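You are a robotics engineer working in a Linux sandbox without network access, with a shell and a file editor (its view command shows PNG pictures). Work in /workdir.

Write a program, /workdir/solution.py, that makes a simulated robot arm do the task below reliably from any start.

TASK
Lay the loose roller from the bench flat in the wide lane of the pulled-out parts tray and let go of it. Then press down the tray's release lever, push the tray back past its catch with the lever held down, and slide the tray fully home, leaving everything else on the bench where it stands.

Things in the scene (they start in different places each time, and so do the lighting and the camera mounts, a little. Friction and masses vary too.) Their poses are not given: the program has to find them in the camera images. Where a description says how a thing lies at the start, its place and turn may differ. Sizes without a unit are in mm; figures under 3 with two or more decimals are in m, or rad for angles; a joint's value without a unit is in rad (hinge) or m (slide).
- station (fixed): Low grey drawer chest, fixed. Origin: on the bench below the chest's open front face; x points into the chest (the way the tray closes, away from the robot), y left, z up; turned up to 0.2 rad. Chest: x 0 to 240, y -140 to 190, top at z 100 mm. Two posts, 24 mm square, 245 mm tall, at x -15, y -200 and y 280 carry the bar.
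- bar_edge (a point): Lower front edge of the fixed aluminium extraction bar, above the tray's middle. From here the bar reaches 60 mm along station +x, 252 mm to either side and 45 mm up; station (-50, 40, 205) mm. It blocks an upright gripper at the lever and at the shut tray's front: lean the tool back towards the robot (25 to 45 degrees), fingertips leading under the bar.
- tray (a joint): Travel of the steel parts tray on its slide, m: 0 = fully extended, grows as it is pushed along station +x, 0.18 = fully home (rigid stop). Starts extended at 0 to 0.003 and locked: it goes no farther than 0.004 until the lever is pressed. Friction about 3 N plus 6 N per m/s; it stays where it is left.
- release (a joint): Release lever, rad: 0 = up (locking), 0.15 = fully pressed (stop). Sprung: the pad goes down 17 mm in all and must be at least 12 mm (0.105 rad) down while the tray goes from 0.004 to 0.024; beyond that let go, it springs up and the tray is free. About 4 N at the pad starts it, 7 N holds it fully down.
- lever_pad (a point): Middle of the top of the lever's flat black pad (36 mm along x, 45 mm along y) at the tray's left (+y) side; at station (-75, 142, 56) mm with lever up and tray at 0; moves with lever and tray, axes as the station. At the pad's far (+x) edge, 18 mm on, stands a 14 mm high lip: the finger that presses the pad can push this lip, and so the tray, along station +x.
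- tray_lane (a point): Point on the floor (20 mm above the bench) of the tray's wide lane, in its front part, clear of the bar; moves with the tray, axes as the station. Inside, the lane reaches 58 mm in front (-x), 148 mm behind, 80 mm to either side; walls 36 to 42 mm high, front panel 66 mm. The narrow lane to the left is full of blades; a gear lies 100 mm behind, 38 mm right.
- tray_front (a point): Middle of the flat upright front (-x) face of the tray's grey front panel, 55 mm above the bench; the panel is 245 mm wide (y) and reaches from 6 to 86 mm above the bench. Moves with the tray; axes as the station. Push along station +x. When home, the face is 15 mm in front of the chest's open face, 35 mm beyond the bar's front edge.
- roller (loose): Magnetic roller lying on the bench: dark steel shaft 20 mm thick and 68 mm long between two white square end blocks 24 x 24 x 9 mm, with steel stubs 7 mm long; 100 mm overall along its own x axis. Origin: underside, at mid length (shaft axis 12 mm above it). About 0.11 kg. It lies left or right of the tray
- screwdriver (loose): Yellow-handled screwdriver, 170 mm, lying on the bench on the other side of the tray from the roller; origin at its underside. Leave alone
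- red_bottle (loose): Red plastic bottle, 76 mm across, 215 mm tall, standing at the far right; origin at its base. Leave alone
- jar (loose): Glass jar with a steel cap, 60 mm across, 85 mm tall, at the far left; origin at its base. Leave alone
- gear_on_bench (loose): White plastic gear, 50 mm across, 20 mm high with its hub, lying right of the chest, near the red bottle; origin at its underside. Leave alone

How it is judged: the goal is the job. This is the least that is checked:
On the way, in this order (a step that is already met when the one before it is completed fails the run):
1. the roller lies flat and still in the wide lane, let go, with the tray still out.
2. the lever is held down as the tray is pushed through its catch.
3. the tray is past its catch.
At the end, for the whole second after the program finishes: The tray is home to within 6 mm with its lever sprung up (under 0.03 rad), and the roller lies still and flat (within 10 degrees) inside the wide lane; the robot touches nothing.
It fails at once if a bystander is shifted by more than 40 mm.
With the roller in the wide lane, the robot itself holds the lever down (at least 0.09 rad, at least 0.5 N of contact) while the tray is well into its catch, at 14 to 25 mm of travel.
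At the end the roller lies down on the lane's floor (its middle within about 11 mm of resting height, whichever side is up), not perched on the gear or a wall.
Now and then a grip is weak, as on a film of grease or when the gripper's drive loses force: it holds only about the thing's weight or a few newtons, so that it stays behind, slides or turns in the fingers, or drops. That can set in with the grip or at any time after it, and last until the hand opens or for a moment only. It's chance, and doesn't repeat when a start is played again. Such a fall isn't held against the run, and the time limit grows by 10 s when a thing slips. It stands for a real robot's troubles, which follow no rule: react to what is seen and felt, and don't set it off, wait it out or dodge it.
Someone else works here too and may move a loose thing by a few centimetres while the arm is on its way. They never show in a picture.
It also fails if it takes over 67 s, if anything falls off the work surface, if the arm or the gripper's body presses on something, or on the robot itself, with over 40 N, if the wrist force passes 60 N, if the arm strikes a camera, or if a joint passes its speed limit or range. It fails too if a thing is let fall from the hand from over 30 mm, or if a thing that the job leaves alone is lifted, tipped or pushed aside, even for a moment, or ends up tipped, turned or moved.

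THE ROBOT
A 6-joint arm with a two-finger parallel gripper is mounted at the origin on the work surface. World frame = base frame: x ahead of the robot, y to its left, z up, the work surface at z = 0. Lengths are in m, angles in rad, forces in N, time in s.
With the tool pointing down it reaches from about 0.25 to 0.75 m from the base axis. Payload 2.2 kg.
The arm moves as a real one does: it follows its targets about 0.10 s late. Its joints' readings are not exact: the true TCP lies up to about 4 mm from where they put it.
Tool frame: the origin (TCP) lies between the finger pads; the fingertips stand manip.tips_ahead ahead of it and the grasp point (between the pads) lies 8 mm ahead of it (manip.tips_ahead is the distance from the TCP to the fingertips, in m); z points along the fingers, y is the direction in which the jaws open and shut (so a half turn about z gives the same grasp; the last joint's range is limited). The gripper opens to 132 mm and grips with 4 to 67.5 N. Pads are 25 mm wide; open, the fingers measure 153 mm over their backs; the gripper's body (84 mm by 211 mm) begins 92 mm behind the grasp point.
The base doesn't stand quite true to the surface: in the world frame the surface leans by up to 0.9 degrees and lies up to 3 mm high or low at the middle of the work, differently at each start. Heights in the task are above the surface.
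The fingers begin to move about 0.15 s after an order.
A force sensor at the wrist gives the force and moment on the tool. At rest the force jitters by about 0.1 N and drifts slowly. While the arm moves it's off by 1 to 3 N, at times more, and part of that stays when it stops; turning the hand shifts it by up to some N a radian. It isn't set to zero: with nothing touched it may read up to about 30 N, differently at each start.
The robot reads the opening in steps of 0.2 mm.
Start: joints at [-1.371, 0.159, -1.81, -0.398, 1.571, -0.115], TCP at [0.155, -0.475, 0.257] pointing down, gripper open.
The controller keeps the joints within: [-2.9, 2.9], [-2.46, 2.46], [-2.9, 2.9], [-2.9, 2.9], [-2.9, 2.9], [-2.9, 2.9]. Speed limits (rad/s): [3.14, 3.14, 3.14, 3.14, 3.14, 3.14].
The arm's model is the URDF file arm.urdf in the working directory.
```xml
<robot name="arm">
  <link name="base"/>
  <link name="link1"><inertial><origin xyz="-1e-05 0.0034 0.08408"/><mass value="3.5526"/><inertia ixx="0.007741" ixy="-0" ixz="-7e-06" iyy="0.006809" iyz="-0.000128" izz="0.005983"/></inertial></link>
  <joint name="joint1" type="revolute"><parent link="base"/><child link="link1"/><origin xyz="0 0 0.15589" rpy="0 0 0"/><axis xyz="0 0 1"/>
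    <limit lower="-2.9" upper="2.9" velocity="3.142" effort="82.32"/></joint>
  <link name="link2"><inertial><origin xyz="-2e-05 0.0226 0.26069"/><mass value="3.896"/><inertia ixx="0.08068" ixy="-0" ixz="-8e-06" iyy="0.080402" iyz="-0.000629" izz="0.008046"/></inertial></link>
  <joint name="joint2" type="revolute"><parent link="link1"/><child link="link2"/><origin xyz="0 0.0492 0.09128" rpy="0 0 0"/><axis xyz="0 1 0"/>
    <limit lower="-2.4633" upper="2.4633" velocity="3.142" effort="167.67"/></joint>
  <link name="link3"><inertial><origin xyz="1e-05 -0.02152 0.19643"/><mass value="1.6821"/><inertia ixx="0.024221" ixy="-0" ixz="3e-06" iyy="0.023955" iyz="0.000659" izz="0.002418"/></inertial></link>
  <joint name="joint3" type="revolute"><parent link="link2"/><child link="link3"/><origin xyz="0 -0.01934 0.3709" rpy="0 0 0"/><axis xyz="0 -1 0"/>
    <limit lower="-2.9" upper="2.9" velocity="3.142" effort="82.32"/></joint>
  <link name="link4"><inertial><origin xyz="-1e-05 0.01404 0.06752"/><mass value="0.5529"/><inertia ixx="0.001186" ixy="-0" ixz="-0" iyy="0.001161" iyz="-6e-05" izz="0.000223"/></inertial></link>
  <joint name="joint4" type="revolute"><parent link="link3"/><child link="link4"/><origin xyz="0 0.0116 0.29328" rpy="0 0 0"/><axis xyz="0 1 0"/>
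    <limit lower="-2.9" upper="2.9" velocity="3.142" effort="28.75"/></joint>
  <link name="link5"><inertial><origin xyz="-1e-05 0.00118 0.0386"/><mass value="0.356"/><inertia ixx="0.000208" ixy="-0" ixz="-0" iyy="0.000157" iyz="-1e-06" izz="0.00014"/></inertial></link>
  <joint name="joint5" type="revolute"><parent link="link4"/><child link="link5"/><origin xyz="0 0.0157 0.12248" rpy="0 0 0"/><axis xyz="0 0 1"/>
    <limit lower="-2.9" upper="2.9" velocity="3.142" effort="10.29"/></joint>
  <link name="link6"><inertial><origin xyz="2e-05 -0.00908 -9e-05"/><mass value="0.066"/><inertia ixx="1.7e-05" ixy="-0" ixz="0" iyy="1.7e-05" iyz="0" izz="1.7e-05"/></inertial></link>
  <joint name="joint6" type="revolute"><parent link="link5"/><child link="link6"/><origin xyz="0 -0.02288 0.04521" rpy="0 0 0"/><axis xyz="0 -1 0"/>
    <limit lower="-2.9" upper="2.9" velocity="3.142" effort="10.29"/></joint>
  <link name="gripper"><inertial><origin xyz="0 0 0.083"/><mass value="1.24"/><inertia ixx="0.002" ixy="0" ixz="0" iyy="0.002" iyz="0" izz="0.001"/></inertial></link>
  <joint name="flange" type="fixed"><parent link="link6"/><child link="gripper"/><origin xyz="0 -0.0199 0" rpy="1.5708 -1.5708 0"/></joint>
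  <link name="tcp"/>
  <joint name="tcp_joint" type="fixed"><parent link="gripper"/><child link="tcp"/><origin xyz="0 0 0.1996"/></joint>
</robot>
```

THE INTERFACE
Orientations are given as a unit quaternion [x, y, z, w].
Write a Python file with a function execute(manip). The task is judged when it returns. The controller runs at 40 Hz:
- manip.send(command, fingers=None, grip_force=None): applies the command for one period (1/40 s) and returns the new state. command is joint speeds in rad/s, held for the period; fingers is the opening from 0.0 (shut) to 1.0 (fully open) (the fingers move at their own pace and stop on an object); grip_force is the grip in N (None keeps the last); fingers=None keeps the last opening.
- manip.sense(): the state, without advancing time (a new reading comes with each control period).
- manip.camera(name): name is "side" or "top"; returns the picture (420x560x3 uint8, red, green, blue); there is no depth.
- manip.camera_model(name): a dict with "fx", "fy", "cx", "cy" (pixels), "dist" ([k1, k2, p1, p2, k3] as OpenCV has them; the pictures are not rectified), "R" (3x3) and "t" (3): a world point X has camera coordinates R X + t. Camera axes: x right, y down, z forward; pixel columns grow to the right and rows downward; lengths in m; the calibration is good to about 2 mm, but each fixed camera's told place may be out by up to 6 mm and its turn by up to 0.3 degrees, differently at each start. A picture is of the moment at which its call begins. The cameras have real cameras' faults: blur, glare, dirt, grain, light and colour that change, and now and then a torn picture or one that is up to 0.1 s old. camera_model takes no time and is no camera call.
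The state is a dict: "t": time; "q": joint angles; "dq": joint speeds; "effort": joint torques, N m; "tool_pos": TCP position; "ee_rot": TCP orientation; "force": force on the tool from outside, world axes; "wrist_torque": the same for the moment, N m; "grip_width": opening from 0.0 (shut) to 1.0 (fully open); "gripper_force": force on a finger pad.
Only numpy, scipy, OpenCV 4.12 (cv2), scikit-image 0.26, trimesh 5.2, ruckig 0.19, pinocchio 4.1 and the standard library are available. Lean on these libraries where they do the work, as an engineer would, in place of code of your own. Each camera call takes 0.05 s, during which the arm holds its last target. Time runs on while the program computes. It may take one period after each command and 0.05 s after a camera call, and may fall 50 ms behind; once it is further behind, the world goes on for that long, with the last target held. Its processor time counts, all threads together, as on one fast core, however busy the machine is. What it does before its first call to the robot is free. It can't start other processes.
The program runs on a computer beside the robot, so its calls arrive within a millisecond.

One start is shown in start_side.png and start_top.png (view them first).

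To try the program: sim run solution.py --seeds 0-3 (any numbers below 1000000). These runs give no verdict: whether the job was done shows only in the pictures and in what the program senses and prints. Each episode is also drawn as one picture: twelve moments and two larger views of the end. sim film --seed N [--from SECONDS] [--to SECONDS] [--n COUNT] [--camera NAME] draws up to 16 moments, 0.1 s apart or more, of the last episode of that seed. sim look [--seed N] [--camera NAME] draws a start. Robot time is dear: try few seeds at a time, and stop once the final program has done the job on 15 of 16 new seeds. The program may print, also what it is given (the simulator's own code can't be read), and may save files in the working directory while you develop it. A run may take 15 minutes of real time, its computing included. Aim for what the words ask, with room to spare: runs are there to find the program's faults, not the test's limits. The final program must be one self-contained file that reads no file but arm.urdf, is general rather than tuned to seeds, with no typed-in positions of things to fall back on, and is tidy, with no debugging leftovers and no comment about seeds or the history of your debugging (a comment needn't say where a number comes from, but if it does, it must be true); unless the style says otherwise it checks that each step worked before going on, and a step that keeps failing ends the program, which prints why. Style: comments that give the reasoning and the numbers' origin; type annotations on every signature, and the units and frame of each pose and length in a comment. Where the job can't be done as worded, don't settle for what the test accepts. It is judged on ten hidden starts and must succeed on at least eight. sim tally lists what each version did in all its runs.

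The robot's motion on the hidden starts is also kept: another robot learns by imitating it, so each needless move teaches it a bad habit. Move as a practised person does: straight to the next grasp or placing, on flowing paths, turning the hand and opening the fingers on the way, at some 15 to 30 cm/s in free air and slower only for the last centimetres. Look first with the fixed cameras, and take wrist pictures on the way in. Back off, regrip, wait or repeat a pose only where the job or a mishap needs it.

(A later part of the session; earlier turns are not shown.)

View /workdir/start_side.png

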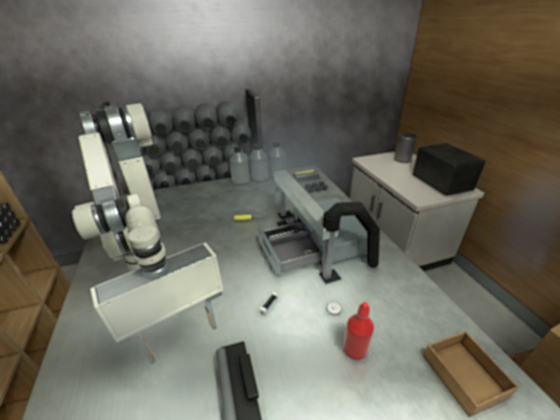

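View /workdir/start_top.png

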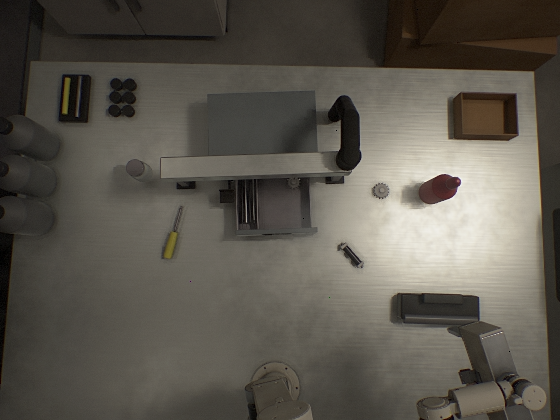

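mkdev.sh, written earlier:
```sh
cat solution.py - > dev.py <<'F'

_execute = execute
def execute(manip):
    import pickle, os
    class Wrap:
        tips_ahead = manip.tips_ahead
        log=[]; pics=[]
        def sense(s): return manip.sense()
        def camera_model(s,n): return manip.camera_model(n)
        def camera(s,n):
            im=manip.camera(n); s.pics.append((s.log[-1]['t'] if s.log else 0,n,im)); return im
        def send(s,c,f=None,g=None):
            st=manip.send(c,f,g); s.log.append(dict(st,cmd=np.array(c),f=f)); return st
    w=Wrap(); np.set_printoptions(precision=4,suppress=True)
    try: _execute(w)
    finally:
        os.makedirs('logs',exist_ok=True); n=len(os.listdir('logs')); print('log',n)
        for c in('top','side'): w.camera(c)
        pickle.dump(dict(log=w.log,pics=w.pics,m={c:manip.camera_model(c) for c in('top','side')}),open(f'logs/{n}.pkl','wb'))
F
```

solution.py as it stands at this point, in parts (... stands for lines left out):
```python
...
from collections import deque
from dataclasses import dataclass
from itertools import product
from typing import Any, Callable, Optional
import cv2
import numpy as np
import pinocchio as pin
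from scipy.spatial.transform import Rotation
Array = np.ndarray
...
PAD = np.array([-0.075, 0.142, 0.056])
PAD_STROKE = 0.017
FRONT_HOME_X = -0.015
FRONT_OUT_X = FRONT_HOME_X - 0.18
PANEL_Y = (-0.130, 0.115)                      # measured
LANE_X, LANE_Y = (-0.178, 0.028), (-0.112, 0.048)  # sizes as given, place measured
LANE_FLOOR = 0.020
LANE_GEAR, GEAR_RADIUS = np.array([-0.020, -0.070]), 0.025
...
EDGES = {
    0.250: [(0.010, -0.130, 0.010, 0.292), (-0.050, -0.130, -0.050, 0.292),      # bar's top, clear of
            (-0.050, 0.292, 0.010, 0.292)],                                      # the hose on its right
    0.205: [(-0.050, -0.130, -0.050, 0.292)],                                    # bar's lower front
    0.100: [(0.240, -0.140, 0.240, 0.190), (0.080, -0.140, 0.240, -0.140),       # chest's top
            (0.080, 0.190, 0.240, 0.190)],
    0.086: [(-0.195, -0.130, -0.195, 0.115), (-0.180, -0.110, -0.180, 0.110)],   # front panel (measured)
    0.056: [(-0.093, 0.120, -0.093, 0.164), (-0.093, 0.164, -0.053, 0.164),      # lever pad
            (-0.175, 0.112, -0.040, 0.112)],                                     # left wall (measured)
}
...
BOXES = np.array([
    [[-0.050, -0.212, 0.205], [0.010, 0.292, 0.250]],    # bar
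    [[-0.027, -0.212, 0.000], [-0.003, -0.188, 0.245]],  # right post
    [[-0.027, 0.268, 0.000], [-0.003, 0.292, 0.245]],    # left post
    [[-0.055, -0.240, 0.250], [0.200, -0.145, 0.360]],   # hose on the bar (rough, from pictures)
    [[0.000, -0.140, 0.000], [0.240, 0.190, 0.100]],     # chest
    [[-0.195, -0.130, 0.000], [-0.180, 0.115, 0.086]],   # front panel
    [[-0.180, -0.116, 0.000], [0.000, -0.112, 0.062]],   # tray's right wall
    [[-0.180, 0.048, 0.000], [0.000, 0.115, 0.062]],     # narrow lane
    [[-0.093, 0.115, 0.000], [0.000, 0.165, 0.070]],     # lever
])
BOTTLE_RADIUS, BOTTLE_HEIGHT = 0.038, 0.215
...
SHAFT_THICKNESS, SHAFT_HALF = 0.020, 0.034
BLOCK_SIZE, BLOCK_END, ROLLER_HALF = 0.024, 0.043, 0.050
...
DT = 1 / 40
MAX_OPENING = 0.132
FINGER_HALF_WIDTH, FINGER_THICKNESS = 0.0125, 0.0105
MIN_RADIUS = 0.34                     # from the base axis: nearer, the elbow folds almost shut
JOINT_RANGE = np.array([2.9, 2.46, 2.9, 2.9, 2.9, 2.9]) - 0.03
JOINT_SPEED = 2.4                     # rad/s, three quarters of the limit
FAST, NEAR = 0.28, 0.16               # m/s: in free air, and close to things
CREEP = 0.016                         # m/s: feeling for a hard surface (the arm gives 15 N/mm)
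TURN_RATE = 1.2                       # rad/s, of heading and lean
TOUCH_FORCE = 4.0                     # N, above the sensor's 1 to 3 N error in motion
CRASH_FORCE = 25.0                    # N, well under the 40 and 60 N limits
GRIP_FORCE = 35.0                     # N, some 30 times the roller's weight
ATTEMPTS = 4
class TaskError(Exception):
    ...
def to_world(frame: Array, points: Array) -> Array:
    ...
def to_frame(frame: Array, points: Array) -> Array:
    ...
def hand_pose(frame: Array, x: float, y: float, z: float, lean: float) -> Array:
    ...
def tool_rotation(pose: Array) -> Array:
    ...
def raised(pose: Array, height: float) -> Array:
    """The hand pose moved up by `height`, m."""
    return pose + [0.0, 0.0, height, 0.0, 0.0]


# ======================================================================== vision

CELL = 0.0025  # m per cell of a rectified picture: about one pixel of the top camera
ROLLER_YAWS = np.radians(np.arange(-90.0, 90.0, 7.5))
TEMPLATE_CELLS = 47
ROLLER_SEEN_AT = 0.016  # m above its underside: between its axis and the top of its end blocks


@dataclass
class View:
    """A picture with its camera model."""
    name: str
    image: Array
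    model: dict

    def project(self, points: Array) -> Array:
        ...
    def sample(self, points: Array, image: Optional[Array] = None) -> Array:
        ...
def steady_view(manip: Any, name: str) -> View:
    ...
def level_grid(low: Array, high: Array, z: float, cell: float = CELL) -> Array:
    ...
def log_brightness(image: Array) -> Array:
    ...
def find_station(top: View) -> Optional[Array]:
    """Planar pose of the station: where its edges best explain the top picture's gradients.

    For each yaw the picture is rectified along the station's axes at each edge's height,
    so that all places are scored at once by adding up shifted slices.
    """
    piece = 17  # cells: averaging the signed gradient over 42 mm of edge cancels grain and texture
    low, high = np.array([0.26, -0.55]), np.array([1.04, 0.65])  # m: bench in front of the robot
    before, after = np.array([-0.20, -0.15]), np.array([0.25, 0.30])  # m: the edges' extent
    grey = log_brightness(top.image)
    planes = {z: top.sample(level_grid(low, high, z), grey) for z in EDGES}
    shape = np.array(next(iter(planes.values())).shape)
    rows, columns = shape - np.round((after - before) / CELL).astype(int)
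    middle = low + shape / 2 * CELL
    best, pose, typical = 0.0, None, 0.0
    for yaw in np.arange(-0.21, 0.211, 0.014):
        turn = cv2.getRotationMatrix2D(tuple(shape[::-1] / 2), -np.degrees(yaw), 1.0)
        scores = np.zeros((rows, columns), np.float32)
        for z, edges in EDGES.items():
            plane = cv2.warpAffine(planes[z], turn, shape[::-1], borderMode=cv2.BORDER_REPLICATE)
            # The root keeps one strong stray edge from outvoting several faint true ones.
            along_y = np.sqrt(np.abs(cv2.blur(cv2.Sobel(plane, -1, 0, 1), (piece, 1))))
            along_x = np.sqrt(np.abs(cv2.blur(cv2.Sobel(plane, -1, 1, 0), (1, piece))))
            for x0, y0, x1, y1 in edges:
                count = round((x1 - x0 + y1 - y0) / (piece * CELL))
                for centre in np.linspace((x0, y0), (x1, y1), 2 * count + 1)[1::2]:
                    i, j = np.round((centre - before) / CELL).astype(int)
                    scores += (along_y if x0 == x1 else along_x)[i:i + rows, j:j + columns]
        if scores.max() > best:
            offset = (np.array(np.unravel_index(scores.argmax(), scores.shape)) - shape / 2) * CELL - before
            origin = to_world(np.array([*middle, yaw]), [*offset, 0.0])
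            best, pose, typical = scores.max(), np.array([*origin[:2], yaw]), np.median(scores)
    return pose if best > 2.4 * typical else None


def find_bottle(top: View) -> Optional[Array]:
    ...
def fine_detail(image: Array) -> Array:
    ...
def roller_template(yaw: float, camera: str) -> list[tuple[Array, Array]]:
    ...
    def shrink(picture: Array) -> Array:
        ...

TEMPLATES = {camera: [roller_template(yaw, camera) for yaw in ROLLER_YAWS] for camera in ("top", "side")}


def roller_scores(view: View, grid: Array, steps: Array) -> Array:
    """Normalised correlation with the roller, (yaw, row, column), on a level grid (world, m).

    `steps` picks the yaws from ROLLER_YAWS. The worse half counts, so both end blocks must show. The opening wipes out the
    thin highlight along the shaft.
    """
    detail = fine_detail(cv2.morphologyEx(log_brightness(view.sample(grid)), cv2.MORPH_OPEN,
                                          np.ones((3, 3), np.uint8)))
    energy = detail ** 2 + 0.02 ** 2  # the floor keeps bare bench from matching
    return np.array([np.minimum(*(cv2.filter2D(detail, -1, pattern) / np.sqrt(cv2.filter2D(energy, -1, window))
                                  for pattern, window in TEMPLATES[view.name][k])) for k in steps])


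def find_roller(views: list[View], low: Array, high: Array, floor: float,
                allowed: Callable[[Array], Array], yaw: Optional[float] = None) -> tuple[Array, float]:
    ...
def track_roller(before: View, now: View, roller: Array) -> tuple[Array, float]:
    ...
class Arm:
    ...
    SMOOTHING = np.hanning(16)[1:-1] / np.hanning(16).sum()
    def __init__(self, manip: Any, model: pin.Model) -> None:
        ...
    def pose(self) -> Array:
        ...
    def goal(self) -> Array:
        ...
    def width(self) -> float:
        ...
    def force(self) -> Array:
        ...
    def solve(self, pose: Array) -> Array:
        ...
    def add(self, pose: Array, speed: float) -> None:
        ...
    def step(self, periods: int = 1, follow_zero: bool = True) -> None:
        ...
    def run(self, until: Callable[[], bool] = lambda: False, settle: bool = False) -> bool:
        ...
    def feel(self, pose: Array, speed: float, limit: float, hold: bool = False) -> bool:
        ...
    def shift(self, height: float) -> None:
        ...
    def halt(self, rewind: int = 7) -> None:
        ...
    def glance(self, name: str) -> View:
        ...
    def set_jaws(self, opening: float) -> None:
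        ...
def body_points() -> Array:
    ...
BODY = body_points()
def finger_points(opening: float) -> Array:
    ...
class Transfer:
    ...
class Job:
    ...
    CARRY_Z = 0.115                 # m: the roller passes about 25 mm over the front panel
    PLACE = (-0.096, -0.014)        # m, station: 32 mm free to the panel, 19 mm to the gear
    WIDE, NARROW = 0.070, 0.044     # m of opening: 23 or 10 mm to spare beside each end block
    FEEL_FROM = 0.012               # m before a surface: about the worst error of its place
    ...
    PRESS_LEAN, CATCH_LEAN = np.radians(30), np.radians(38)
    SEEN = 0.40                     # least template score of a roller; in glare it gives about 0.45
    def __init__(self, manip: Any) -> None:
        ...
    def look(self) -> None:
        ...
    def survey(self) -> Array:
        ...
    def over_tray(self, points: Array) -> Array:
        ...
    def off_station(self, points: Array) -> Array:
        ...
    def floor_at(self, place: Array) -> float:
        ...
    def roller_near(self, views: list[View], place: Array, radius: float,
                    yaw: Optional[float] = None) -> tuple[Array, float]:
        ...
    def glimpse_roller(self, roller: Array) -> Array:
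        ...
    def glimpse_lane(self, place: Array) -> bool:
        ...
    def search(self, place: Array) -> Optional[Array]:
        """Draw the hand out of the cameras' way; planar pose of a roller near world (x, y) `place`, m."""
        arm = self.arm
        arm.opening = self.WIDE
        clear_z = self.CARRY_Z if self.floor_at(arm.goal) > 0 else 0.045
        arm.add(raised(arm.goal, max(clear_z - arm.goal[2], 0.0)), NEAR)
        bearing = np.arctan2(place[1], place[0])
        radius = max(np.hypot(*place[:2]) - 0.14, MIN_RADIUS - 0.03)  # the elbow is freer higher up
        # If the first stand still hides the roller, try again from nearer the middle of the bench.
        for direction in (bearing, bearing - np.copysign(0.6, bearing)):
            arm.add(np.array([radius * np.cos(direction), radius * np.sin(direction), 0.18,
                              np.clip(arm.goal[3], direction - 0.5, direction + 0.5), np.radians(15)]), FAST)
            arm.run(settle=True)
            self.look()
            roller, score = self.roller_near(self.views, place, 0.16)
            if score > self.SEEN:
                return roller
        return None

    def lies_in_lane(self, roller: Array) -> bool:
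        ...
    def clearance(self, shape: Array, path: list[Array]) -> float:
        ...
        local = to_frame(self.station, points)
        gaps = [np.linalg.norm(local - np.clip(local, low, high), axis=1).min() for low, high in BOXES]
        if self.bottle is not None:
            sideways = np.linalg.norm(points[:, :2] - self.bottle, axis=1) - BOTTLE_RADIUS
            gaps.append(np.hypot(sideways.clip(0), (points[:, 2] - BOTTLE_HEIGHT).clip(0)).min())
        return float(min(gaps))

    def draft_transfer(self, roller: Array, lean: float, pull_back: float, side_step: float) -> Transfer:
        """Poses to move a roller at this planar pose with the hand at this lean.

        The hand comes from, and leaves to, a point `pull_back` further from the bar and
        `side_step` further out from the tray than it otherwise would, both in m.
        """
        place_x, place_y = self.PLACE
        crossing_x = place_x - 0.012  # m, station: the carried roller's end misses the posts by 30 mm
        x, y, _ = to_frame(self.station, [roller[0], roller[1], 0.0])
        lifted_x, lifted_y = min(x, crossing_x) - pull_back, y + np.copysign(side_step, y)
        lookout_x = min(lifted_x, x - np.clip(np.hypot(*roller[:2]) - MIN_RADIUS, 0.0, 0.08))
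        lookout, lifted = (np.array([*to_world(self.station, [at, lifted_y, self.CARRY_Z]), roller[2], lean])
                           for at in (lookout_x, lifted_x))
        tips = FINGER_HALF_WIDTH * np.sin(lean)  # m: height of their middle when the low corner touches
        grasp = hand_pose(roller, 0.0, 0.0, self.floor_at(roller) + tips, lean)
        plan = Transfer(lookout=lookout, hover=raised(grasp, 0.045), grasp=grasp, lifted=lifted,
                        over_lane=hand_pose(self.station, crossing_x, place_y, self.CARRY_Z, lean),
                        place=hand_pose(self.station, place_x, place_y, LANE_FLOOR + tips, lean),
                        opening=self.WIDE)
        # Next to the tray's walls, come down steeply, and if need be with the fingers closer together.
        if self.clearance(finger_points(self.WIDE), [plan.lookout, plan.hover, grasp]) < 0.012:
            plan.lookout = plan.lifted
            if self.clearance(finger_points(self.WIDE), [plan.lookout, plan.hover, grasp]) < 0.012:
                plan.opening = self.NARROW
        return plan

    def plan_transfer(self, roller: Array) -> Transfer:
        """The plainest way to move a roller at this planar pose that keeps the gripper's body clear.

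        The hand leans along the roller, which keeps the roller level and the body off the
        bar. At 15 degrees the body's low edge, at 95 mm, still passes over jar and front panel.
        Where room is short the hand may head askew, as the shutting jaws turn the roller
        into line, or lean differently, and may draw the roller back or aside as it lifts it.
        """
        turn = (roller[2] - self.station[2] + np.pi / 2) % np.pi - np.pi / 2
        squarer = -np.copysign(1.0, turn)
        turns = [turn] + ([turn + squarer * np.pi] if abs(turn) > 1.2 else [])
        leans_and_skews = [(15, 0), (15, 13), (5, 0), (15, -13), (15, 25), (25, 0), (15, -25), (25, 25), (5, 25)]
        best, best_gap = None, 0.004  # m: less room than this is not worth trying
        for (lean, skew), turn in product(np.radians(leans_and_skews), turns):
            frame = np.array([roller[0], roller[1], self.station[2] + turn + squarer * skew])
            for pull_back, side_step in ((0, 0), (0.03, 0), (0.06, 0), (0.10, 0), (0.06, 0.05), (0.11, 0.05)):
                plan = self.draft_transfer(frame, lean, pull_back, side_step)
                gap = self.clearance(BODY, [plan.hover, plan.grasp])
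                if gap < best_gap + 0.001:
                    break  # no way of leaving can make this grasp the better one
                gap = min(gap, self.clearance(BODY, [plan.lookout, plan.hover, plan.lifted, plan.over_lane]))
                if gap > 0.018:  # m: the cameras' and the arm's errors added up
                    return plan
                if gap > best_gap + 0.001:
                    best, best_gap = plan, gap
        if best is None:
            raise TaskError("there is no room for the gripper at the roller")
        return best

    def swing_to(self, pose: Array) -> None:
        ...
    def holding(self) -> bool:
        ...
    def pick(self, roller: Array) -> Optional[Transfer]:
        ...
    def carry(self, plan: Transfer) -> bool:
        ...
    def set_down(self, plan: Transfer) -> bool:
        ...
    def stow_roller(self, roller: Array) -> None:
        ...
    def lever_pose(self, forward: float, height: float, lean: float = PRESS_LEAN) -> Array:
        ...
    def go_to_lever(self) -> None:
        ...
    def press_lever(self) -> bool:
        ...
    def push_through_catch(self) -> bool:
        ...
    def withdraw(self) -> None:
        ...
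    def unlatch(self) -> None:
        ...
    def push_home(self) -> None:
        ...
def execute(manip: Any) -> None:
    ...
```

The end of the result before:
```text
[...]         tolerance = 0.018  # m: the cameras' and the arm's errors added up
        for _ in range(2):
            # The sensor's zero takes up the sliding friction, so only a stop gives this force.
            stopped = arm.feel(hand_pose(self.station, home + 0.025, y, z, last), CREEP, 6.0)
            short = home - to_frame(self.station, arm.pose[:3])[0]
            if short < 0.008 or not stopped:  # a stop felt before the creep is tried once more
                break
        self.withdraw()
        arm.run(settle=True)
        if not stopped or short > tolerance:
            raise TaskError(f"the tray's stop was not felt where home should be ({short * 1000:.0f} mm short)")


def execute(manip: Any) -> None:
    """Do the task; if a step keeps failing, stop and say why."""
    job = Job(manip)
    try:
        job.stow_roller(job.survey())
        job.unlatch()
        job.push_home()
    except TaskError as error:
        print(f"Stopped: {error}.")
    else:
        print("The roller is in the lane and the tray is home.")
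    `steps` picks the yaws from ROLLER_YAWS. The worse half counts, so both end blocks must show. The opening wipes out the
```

```bash
cd /workdir; python3 - <<'E'
s=open('solution_dbg.py').read()
def rep(a,b):
    global s
    assert s.count(a)==1,a
    s=s.replace(a,b)
rep(", pull_back: float, side_step: float) ->",", pull_back: float) ->")
rep("""a point `pull_back` further from the bar and
        `side_step` further out from the tray than it otherwise would, both in m.""","""a point `pull_back`, m, further from the bar than usual.""")
rep("lifted_x, lifted_y = min(x, crossing_x) - pull_back, y + np.copysign(side_step, y)","lifted_x = min(x, crossing_x) - pull_back")
rep("[at, lifted_y,","[at, y,")
rep("back or aside as","back as")
rep("        turns = [turn] + ([turn + squarer * np.pi] if abs(turn) > 1.2 else [])\n","")
rep("""        for (lean, skew), turn in product(np.radians(leans_and_skews), turns):
            frame = np.array([roller[0], roller[1], self.station[2] + turn + squarer * skew])
            for pull_back, side_step in ((0, 0), (0.03, 0), (0.06, 0), (0.10, 0), (0.06, 0.05), (0.11, 0.05)):
                plan = self.draft_transfer(frame, lean, pull_back, side_step)""","""        for half_turn, (lean, skew) in product((0.0, np.pi), np.radians(leans_and_skews)):
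            heading = turn + squarer * (half_turn + skew)  # relative to the station
            if abs(heading) > 1.95:  # the last joint would run out of range
                continue
            frame = np.array([roller[0], roller[1], self.station[2] + heading])
            for pull_back in (0.0, 0.03, 0.06, 0.10):
                plan = self.draft_transfer(frame, lean, pull_back)""")
rep("""The worse half counts, so both end blocks must show. The opening wipes out the
    thin highlight along the shaft.""","""The worse half counts, so both end blocks
    must show. A grey opening wipes out the thin highlight along the shaft.""")
rep("    return pose if best > 2.4 * typical else None","    return pose if best > 2.4 * typical else None  # a true fit scores over 3 times the median")
rep("        arm.opening = self.WIDE\n        clear_z","        arm.opening = self.NARROW  # if the roller is just below, the fingers pass either side of it\n        clear_z")
rep('''    """A picture with its camera model."""''','''    """A picture (rows, columns, RGB) with its camera's name and model."""''')
open('solution_dbg.py','w').write(s)
E
sed '/#D$/d' solution_dbg.py > solution.py; OMP_NUM_THREADS=1 python3 kin.py | tail -8; sed -n 282,620p solution.py
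```

```bash
cd /workdir; sh mkdev.sh; for e in "0.010,0 102" "0,-0.026 103" "-0.006,0.010 104"; do set -- $e; sed "s/^_execute = execute/_execute = execute\n_fs=find_station\ndef find_station(t):\n    p=_fs(t); p[:2]=to_world(p,[$1,0])[:2]; return p/" dev.py > err.py; echo "station error $1"; sim run err.py --seeds $2 | grep -v -e printed -e drawn -e track -e width; done; sim run dev.py --seeds 100 | grep -v printed
```

```text
83 [ 0.602 -0.055 -0.195] [ 0.553 -0.369  0.004] [ 0.013 -0.318  0.   ] there is no room for the gripper at the roller 3 [1.371 0.159 1.811 0.397 1.571 0.115 0.    0.467 0.144 0.415 0.499 0.287 0.386 1.418]
141 [ 0.588  0.117 -0.102] [0.506 0.342 1.174] [-0.105  0.215  0.   ] there is no room for the gripper at the roller 3 [1.371 0.159 1.811 0.397 1.571 0.115 0.    0.467 0.144 0.415 0.499 0.392 0.29  1.418]
roller [-0.264 -0.146  0.   ] 0.48257007520684325 5 0.012983957331818046
249 [ 0.68  -0.074  0.112] [ 0.573 -0.305  1.167] [-0.133 -0.218  0.   ]  3 [1.371 1.039 2.439 2.168 1.833 2.156 1.691 0.36  0.089 0.243 0.145 0.01  0.021 0.015]
max [1.377 1.083 2.786 2.57  1.992 2.498 1.972] min body-base, body-forearm, j4-base, j4z, gap, bottle [0.2   0.085 0.145 0.14  0.01  0.02  0.013] [0.273 0.093 0.199 0.142 0.024 0.196 0.015]
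        scores = (scores + 0.6 * votes) / 1.6
    inside = allowed(grid) & np.all((grid[..., :2] >= low) & (grid[..., :2] <= high), axis=-1)
    k, row, column = np.unravel_index(np.where(inside, scores, -1).argmax(), scores.shape)
    # A parabola through the neighbouring yaws gives the angle between the steps.
    peaks = scores[:, row - 1:row + 2, column - 1:column + 2].max(axis=(1, 2))
    before, at, after = peaks.take([k - 1, k, k + 1], mode="wrap")
    between = np.clip((after - before) / max(2 * (2 * at - before - after), 1e-6), -0.5, 0.5)
    return np.array([*grid[row, column, :2], ROLLER_YAWS[steps[k]] + between * pitch]), float(scores[k, row, column])


def track_roller(before: View, now: View, roller: Array) -> tuple[Array, float]:
    """New planar pose of a roller that `before` shows at this one, and the correlation there.

    Matching its own earlier looks, in the same light, stands up to the hand in the picture
    better than the template does. It follows shifts of up to 50 mm, but no turn.
    """
    cells = round(0.05 / CELL)
    reach = (TEMPLATE_CELLS // 2 + cells) * CELL
    grid = level_grid(roller[:2] - reach, roller[:2] + reach + CELL / 2, ROLLER_SEEN_AT)
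    old, new = (fine_detail(cv2.GaussianBlur(log_brightness(view.sample(grid)), (0, 0), 0.7))
                for view in (before, now))
    patch = np.s_[cells:-cells, cells:-cells]
    along, across, _ = np.moveaxis(np.abs(to_frame(roller, grid[patch])), -1, 0)
    mask = ((along < ROLLER_HALF + 0.004) & (across < 0.024)).astype(np.float32)
    scores = np.nan_to_num(cv2.matchTemplate(new, old[patch], cv2.TM_CCORR_NORMED, mask=mask), posinf=0.0)
    shift = (np.array(np.unravel_index(scores.argmax(), scores.shape)) - cells) * CELL
    return roller + [*shift, 0.0], float(scores.max())


# ======================================================================== motion

class Arm:
    """Drives the hand along straight legs whose corners and speed changes are smoothed.

    Legs are queued as one hand pose per period. The target is a Hann-weighted mean of the
    last 0.35 s of them, so legs flow into each other and can be added or dropped on the move.
    """
    SMOOTHING = np.hanning(16)[1:-1] / np.hanning(16).sum()

    def __init__(self, manip: Any, model: pin.Model) -> None:
        self.manip, self.model, self.data = manip, model, model.createData()
        self.tcp = model.getFrameId("tcp")
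        self.state = manip.sense()
        self.q = np.array(self.state["q"])          # rad: the joint target sent so far
        self.ahead: deque[Array] = deque()
        self.behind = deque([self.pose] * len(self.SMOOTHING), maxlen=len(self.SMOOTHING))
        self.opening, self.grip_force = MAX_OPENING, GRIP_FORCE   # m, N
        self.targets = deque([self.pose] * 8, maxlen=8)           # hand poses sent, newest last
        self.zero = np.array(self.state["force"])   # N, world: the reading with nothing touched

    @property
    def pose(self) -> Array:
        """Measured hand pose."""
        turn = Rotation.from_quat(self.state["ee_rot"])
        yaw, pitch, _ = turn.as_euler("ZYX")
        return np.array([*(self.state["tool_pos"] + turn.apply([0, 0, self.manip.tips_ahead])), yaw, -pitch])

    @property
    def goal(self) -> Array:
        """Hand pose at the end of the queued legs."""
        return (self.ahead or self.behind)[-1].copy()

    @property
    def width(self) -> float:
        """Measured opening of the jaws, m."""
        return self.state["grip_width"] * MAX_OPENING

    @property
    def force(self) -> Array:
        """Contact force on the tool, N, world frame."""
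        return self.state["force"] - self.zero

    def solve(self, pose: Array) -> Array:
        """Joint angles for a hand pose, by Newton steps from the present target."""
        turn = tool_rotation(pose)
        wanted = pin.SE3(turn, pose[:3] - turn[:, 2] * self.manip.tips_ahead)
        q = self.q.copy()
        for _ in range(3):
            pin.framesForwardKinematics(self.model, self.data, q)
            error = pin.log6(self.data.oMf[self.tcp].actInv(wanted)).vector
            jacobian = pin.computeFrameJacobian(self.model, self.data, q, self.tcp)
            q += np.linalg.solve(jacobian.T @ jacobian + 1e-6 * np.eye(6), jacobian.T @ error)
        if np.any(np.abs(q) > JOINT_RANGE):
            raise TaskError(f"the hand cannot reach {np.round(pose, 3)} within the joints' range")
        return q

    def add(self, pose: Array, speed: float) -> None:
        """Queue a straight leg to a hand pose at `speed`, m/s (slower if the turn needs it)."""
        start = self.goal
        duration = max(np.linalg.norm(pose[:3] - start[:3]) / speed,
                       np.abs(pose[3:] - start[3:]).max() / TURN_RATE)
        self.ahead.extend(np.linspace(start, pose, max(round(duration / DT), 1) + 1)[1:])

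    def step(self, periods: int = 1, follow_zero: bool = True) -> None:
        """Send one command, which advances `periods` periods along the path."""
        for _ in range(periods):
            self.behind.append(self.ahead.popleft() if self.ahead else self.behind[-1])
        self.targets.append(self.SMOOTHING @ np.array(self.behind))
        speeds = (self.solve(self.targets[-1]) - self.q) / DT
        speeds /= max(np.abs(speeds).max() / JOINT_SPEED, 1.0)
        self.q += speeds * DT
        self.state = self.manip.send(speeds, self.opening / MAX_OPENING, self.grip_force)
        if follow_zero:  # The sensor's offset wanders in motion; track it over about 0.2 s.
            self.zero += 0.12 * self.force

    def run(self, until: Callable[[], bool] = lambda: False, settle: bool = False) -> bool:
        """Play the queued legs through free air; True if `until` came true first.

        The hand is still moving on return, ready for the next leg, unless `settle` is set.
        """
        if settle:
            self.ahead.extend([self.goal] * (len(self.SMOOTHING) + 3))
        while self.ahead:
            self.step()
            if np.linalg.norm(self.force) > CRASH_FORCE:
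                self.halt()
                raise TaskError(f"the hand ran into something at {np.round(self.pose[:3], 3)}")
            if until():
                return True
        return False

    def feel(self, pose: Array, speed: float, limit: float, hold: bool = False) -> bool:
        """Go on towards a hand pose until the force against the motion passes `limit`, N.

        True if it did; the hand then rests lightly on what it met, or with `hold` keeps
        pressing. While faster legs before this one die away the sensor errs more, so it is
        still being zeroed and only a firmer contact counts.
        """
        direction = pose[:3] - self.goal[:3]
        direction /= np.linalg.norm(direction)
        braking = len(self.ahead) + len(self.SMOOTHING)
        self.add(pose, speed)
        self.ahead.extend([pose] * len(self.SMOOTHING))
        for count in range(len(self.ahead)):
            self.step(follow_zero=count < braking)
            firm_enough = limit + (4.0 if count < braking else 0.0)
            if -self.force @ direction > firm_enough or np.linalg.norm(self.force) > CRASH_FORCE:
                self.halt(4 if hold else 7)
                return True
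        return False

    def shift(self, height: float) -> None:
        """Move the whole path, past and future, up by `height`, m, at once."""
        self.ahead = deque(raised(pose, height) for pose in self.ahead)
        self.behind.extend([raised(pose, height) for pose in self.behind])

    def halt(self, rewind: int = 7) -> None:
        """Drop the path and take the target back by `rewind` periods.

        The target leads the hand by four periods, so going back further unloads a contact.
        """
        self.ahead.clear()
        self.behind.extend([self.targets[-1 - rewind]] * len(self.SMOOTHING))
        for _ in range(3):
            self.step(follow_zero=False)

    def glance(self, name: str) -> View:
        """Take a picture on the move.

        The target stands still for the call's two periods. A double step on either side
        makes up for them, and the arm's own lag evens that out.
        """
        self.step(2)
        view = View(name, self.manip.camera(name), self.manip.camera_model(name))
        self.step(2)
        return view

    def set_jaws(self, opening: float) -> None:
        """Order an opening, m, and wait until the fingers have got there or stopped on something."""
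        self.opening = opening
        widths = deque([self.width], maxlen=4)
        for count in range(int(2.0 / DT)):
            self.step()
            widths.append(self.width)
            stalled = count * DT > 0.3 and np.ptp(widths) < 0.0005  # they start 0.15 s late
            if stalled or abs(self.width - opening) < 0.002:
                return


def body_points() -> Array:
    """Points (n, 3), m, over the gripper's body and the wrist, from the fingertips in tool axes."""
    # The body is 84 by 211 mm and begins 103 mm behind the tips; its depth and the
    # wrist's girth are generous estimates from the pictures.
    box = [(x, y, z) for x, y, z in product(np.linspace(-0.042, 0.042, 5), np.linspace(-0.1055, 0.1055, 11),
                                            np.linspace(-0.103, -0.193, 4))
           if abs(x) > 0.04 or abs(y) > 0.1 or z > -0.11]
    wrist = [(0.045 * np.cos(a), 0.045 * np.sin(a), z)
             for a, z in product(np.linspace(0, 2 * np.pi, 8, endpoint=False), (-0.22, -0.26, -0.30))]
    return np.array(box + wrist)


BODY = body_points()


def finger_points(opening: float) -> Array:
    """Points (n, 3), m, over the fingers' backs at this opening, m, from the tips in tool axes."""
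    back = opening / 2 + FINGER_THICKNESS
    return np.array(list(product((-FINGER_HALF_WIDTH, FINGER_HALF_WIDTH), (-back, back),
                                 np.linspace(0, -0.09, 7))))


# ======================================================================== the job

@dataclass
class Transfer:
    """Hand poses for moving the roller, in order, and the opening, m, to approach it with."""
    lookout: Array   # behind and above the roller, so that the top camera sees it until late
    hover: Array     # open fingers just above the roller
    grasp: Array     # fingertips on the surface either side of the shaft
    lifted: Array    # high enough to cross the tray
    over_lane: Array
    place: Array     # roller on the lane's floor
    opening: float


class Job:
    """The steps of the task and what has been learnt about the scene."""
    CARRY_Z = 0.115                 # m: the roller passes about 25 mm over the front panel
    PLACE = (-0.096, -0.014)        # m, station: 32 mm free to the panel, 19 mm to the gear
    WIDE, NARROW = 0.070, 0.044     # m of opening: 23 or 10 mm to spare beside each end block
    FEEL_FROM = 0.012               # m before a surface: about the worst error of its place
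    # The lean at the lever grows as the finger goes under the bar, keeping the body some 25 mm
    # from it; leaning that far from the start would fold the wrist against the forearm.
    PRESS_LEAN, CATCH_LEAN = np.radians(30), np.radians(38)
    SEEN = 0.40                     # least template score of a roller; in glare it gives about 0.45

    def __init__(self, manip: Any) -> None:
        model = pin.buildModelFromUrdf("arm.urdf")
        self.manip = manip
        self.arm = Arm(manip, model)
        self.station = np.zeros(3)              # planar pose
        self.bottle: Optional[Array] = None     # world (x, y), m
        self.views: list[View] = []             # top and side, as last seen with the arm at rest
        # Where the tips' low corner is to land (m, station): a little short of the pad's middle,
        # which brings their high corner to the lip, and a little outboard, away from the tray's wall.
        self.aim = PAD + [-0.004, 0.004, 0.0]

    # ---- looking

    def look(self) -> None:
        """Renew the top and side view; the arm must be at rest."""
        self.views = [steady_view(self.manip, name) for name in ("top", "side")]

    def survey(self) -> Array:
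        """Find the station and the bottle; return the roller's planar pose."""
        for _ in range(ATTEMPTS):
            self.look()
            station = find_station(self.views[0])
            if station is None:
                continue
            self.station, self.bottle = station, find_bottle(self.views[0])
            # The box (world, m) is the bench within reach ahead of the robot.
            roller, score = find_roller(self.views, np.array([0.28, -0.54]), np.array([0.64, 0.54]), 0.0,
                                        lambda points: ~self.over_tray(points) & self.off_station(points))
            if score > self.SEEN:
                return roller
        raise TaskError("the cameras don't show the station and the roller")

    def over_tray(self, points: Array) -> Array:
        """Which world points (..., 3), m, lie over the pulled-out tray."""
        x, y, _ = np.moveaxis(to_frame(self.station, points), -1, 0)
        return (x > FRONT_OUT_X) & (y > PANEL_Y[0]) & (y < PANEL_Y[1])

    def off_station(self, points: Array) -> Array:
        """Which world points (..., 3), m, are clear of the station's parts that can pass for a roller."""
        x, y, _ = np.moveaxis(to_frame(self.station, points), -1, 0)
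        under_bar = (x > -0.055) & (y > -0.25) & (y < 0.33)  # with the posts' dark feet
        pad = (x > PAD[0] - 0.02) & (np.abs(y - PAD[1]) < 0.025)
        panel = (np.abs(x - FRONT_OUT_X) < 0.02) & (y > PANEL_Y[0]) & (y < PANEL_Y[1])
        return ~(under_bar | pad | panel)

    def floor_at(self, place: Array) -> float:
        """Height, m, of the lowest surface that a roller at world (x, y), m, can lie on."""
        return LANE_FLOOR if self.over_tray(np.array([place[0], place[1], 0.0])) else 0.0

    def roller_near(self, views: list[View], place: Array, radius: float,
                    yaw: Optional[float] = None) -> tuple[Array, float]:
        """Planar pose and score of the best match within `radius` of world (x, y) `place`, m."""
        found = find_roller(views, place[:2] - radius, place[:2] + radius,
                            self.floor_at(place), self.off_station, yaw)
        return found

    def glimpse_roller(self, roller: Array) -> Array:
        """Without stopping, update the roller's planar pose; unchanged if neither camera shows it."""
        best = (roller, 0.6)  # correlation: a roller in clear view gives 0.75 or more
        for before in self.views:
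            best = max(best, track_roller(before, self.arm.glance(before.name), roller), key=lambda m: m[1])
            if best[1] > 0.75:
                break
        return best[0]

    def glimpse_lane(self, place: Array) -> bool:
        """Without stopping, whether either camera shows the roller in the lane, set down at this hand pose."""
        for name in ("top", "side"):
            roller, score = self.roller_near([self.arm.glance(name)], place, 0.04, place[3])
            if score > self.SEEN and self.lies_in_lane(roller):
                return True
        return False

    def search(self, place: Array) -> Optional[Array]:
        """Draw the hand out of the cameras' way; planar pose of a roller near world (x, y) `place`, m."""
        arm = self.arm
        arm.opening = self.NARROW  # if the roller is just below, the fingers pass either side of it
        clear_z = self.CARRY_Z if self.floor_at(arm.goal) > 0 else 0.045
        arm.add(raised(arm.goal, max(clear_z - arm.goal[2], 0.0)), NEAR)
        bearing = np.arctan2(place[1], place[0])
        radius = max(np.hypot(*place[:2]) - 0.14, MIN_RADIUS - 0.03)  # the elbow is freer higher up
        # If the first stand still hides the roller, try again from nearer the middle of the bench.
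        for direction in (bearing, bearing - np.copysign(0.6, bearing)):
            arm.add(np.array([radius * np.cos(direction), radius * np.sin(direction), 0.18,
                              np.clip(arm.goal[3], direction - 0.5, direction + 0.5), np.radians(15)]), FAST)
            arm.run(settle=True)
            self.look()
            roller, score = self.roller_near(self.views, place, 0.16)
            if score > self.SEEN:
                return roller
        return None

    def lies_in_lane(self, roller: Array) -> bool:
        """Whether a roller at this planar pose is between the lane's walls and off the gear."""
        axis = to_frame(self.station, to_world(roller, np.outer(np.linspace(-1, 1, 9), [BLOCK_END, 0, 0])))
        x, y = axis[:, 0], axis[:, 1]
        return bool(x.min() > LANE_X[0] and LANE_Y[0] < y.min() and y.max() < LANE_Y[1]
                    and np.linalg.norm(axis[:, :2] - LANE_GEAR, axis=1).min() > GEAR_RADIUS)

    # ---- planning

    def clearance(self, shape: Array, path: list[Array]) -> float:
        """Least distance, m, from tool points `shape` (n, 3), m, to station and bottle along hand poses."""
        poses = np.concatenate([np.linspace(a, b, 3 + int(np.linalg.norm((b - a)[:3]) / 0.025))
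                                for a, b in zip(path, path[1:])])
        points = np.concatenate([shape @ tool_rotation(pose).T + pose[:3] for pose in poses])
        local = to_frame(self.station, points)
        gaps = [np.linalg.norm(local - np.clip(local, low, high), axis=1).min() for low, high in BOXES]
        if self.bottle is not None:
            sideways = np.linalg.norm(points[:, :2] - self.bottle, axis=1) - BOTTLE_RADIUS
            gaps.append(np.hypot(sideways.clip(0), (points[:, 2] - BOTTLE_HEIGHT).clip(0)).min())
        return float(min(gaps))
```

```text
station error 0.010,0
seed 102: ran (20.34 s, 1.74 s of it while the program computed)
  peaks (forces smoothed over 0.04 s; joint_speed as a share of its limit): {'wrist_N': 34.66, 'joint_speed': 0.29}; upsets: ['roller was moved 26 mm at 4.5 s']
    survey [ 0.6432 -0.0097 -0.07  ] [ 0.6018 -0.4504] [0.5    0.2825 0.2686] 0.6569420695304871
    MOVED
    touch [0.001  0.0005 0.0016 0.0006 0.0037]
    place True [ 0.0014 -0.0013  0.0005 -0.0022  0.0046] 0.01938313689936537
    near 12.49 1 (array([ 0.549 , -0.0119, -0.0931]), 0.7996903657913208)
    lever True 0.005850513702874122
    home True 0.016511483509770965
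    home True 0.016629272135500268
    The roller is in the lane and the tray is home.
    log 34252
1 run
station error 0,-0.026
seed 103: ran (18.63 s, 0.88 s of it while the program computed)
  peaks (forces smoothed over 0.04 s; joint_speed as a share of its limit): {'wrist_N': 23.87, 'joint_speed': 0.35}; upsets: ['roller was moved 18 mm at 2.2 s']
    survey [0.6583 0.0629 0.154 ] [ 0.5998 -0.4781] [ 0.455  -0.2075  0.2106] 0.7250182032585144
    MOVED
    touch [ 0.0009 -0.0007 -0.0026  0.0002  0.0024]
    place True [ 0.0015 -0.0001  0.0007  0.0003  0.0048] 0.01938313689936537
    near 10.16 1 (array([0.5631, 0.0444, 0.1418]), 0.8557149171829224)
    lever True 0.020480064047224703
    home True -0.00048299746771806457
    The roller is in the lane and the tray is home.
    log 69695
1 run
station error -0.006,0.010
seed 104: ran (21.45 s, 1.32 s of it while the program computed)
  peaks (forces smoothed over 0.04 s; joint_speed as a share of its limit): {'wrist_N': 24.23, 'joint_speed': 0.32}
    survey [ 0.6708 -0.0038 -0.154 ] [ 0.6223 -0.5089] [0.43   0.2825 0.8644] 0.6675843596458435
    touch [0.0009 0.0005 0.0031 0.0011 0.0036]
    place True [0.0015 0.     0.0019 0.0003 0.0049] 0.01938313689936537
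    near 12.05 1 (array([ 0.5713,  0.002 , -0.1729]), 0.6774490475654602)
    lever True 0.022284190101597656
    home True -0.014807277632081842
    The roller is in the lane and the tray is home.
    log 50425
1 run
seed 100: ran (24.8 s, 0.88 s of it while the program computed)
  peaks (forces smoothed over 0.04 s; joint_speed as a share of its limit): {'wrist_N': 20.97, 'joint_speed': 0.32}
    survey [ 0.594  0.106 -0.182] [ 0.5982 -0.4646] [ 0.54   -0.3475  0.5285] 0.7098408937454224
    tight 0.017155867838808694
    track 2.83 (array([ 0.54  , -0.3475,  0.5285]), 0.9875556826591492)
    touch [ 0.0009 -0.0008  0.0007  0.0016  0.0029]
    width 0.01938313689936537 34.99723434448242
    The roller isn't where it should be; looking for it.
    near 6.66 2 (array([ 0.5332, -0.3532,  0.085 ]), 0.6956703066825867)
    track 8.1 (array([ 0.5332, -0.3532,  0.085 ]), 0.9886298179626465)
    touch [ 0.0009 -0.0008  0.0007 -0.0001  0.0034]
    width 0.01938313689936537 34.77916960604489
    place True [ 0.0014  0.0001  0.0013 -0.0005  0.0044] 0.01938313689936537
    near 16.25 1 (array([ 0.4945,  0.1021, -0.2005]), 0.7549813389778137)
    lever True 0.020139372618450405
    home True -0.0017483361259253045
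    The roller is in the lane and the tray is home.
    log 56165
seed 100 drawn, picture: /workdir/pics/film_76_100.png
1 run
```

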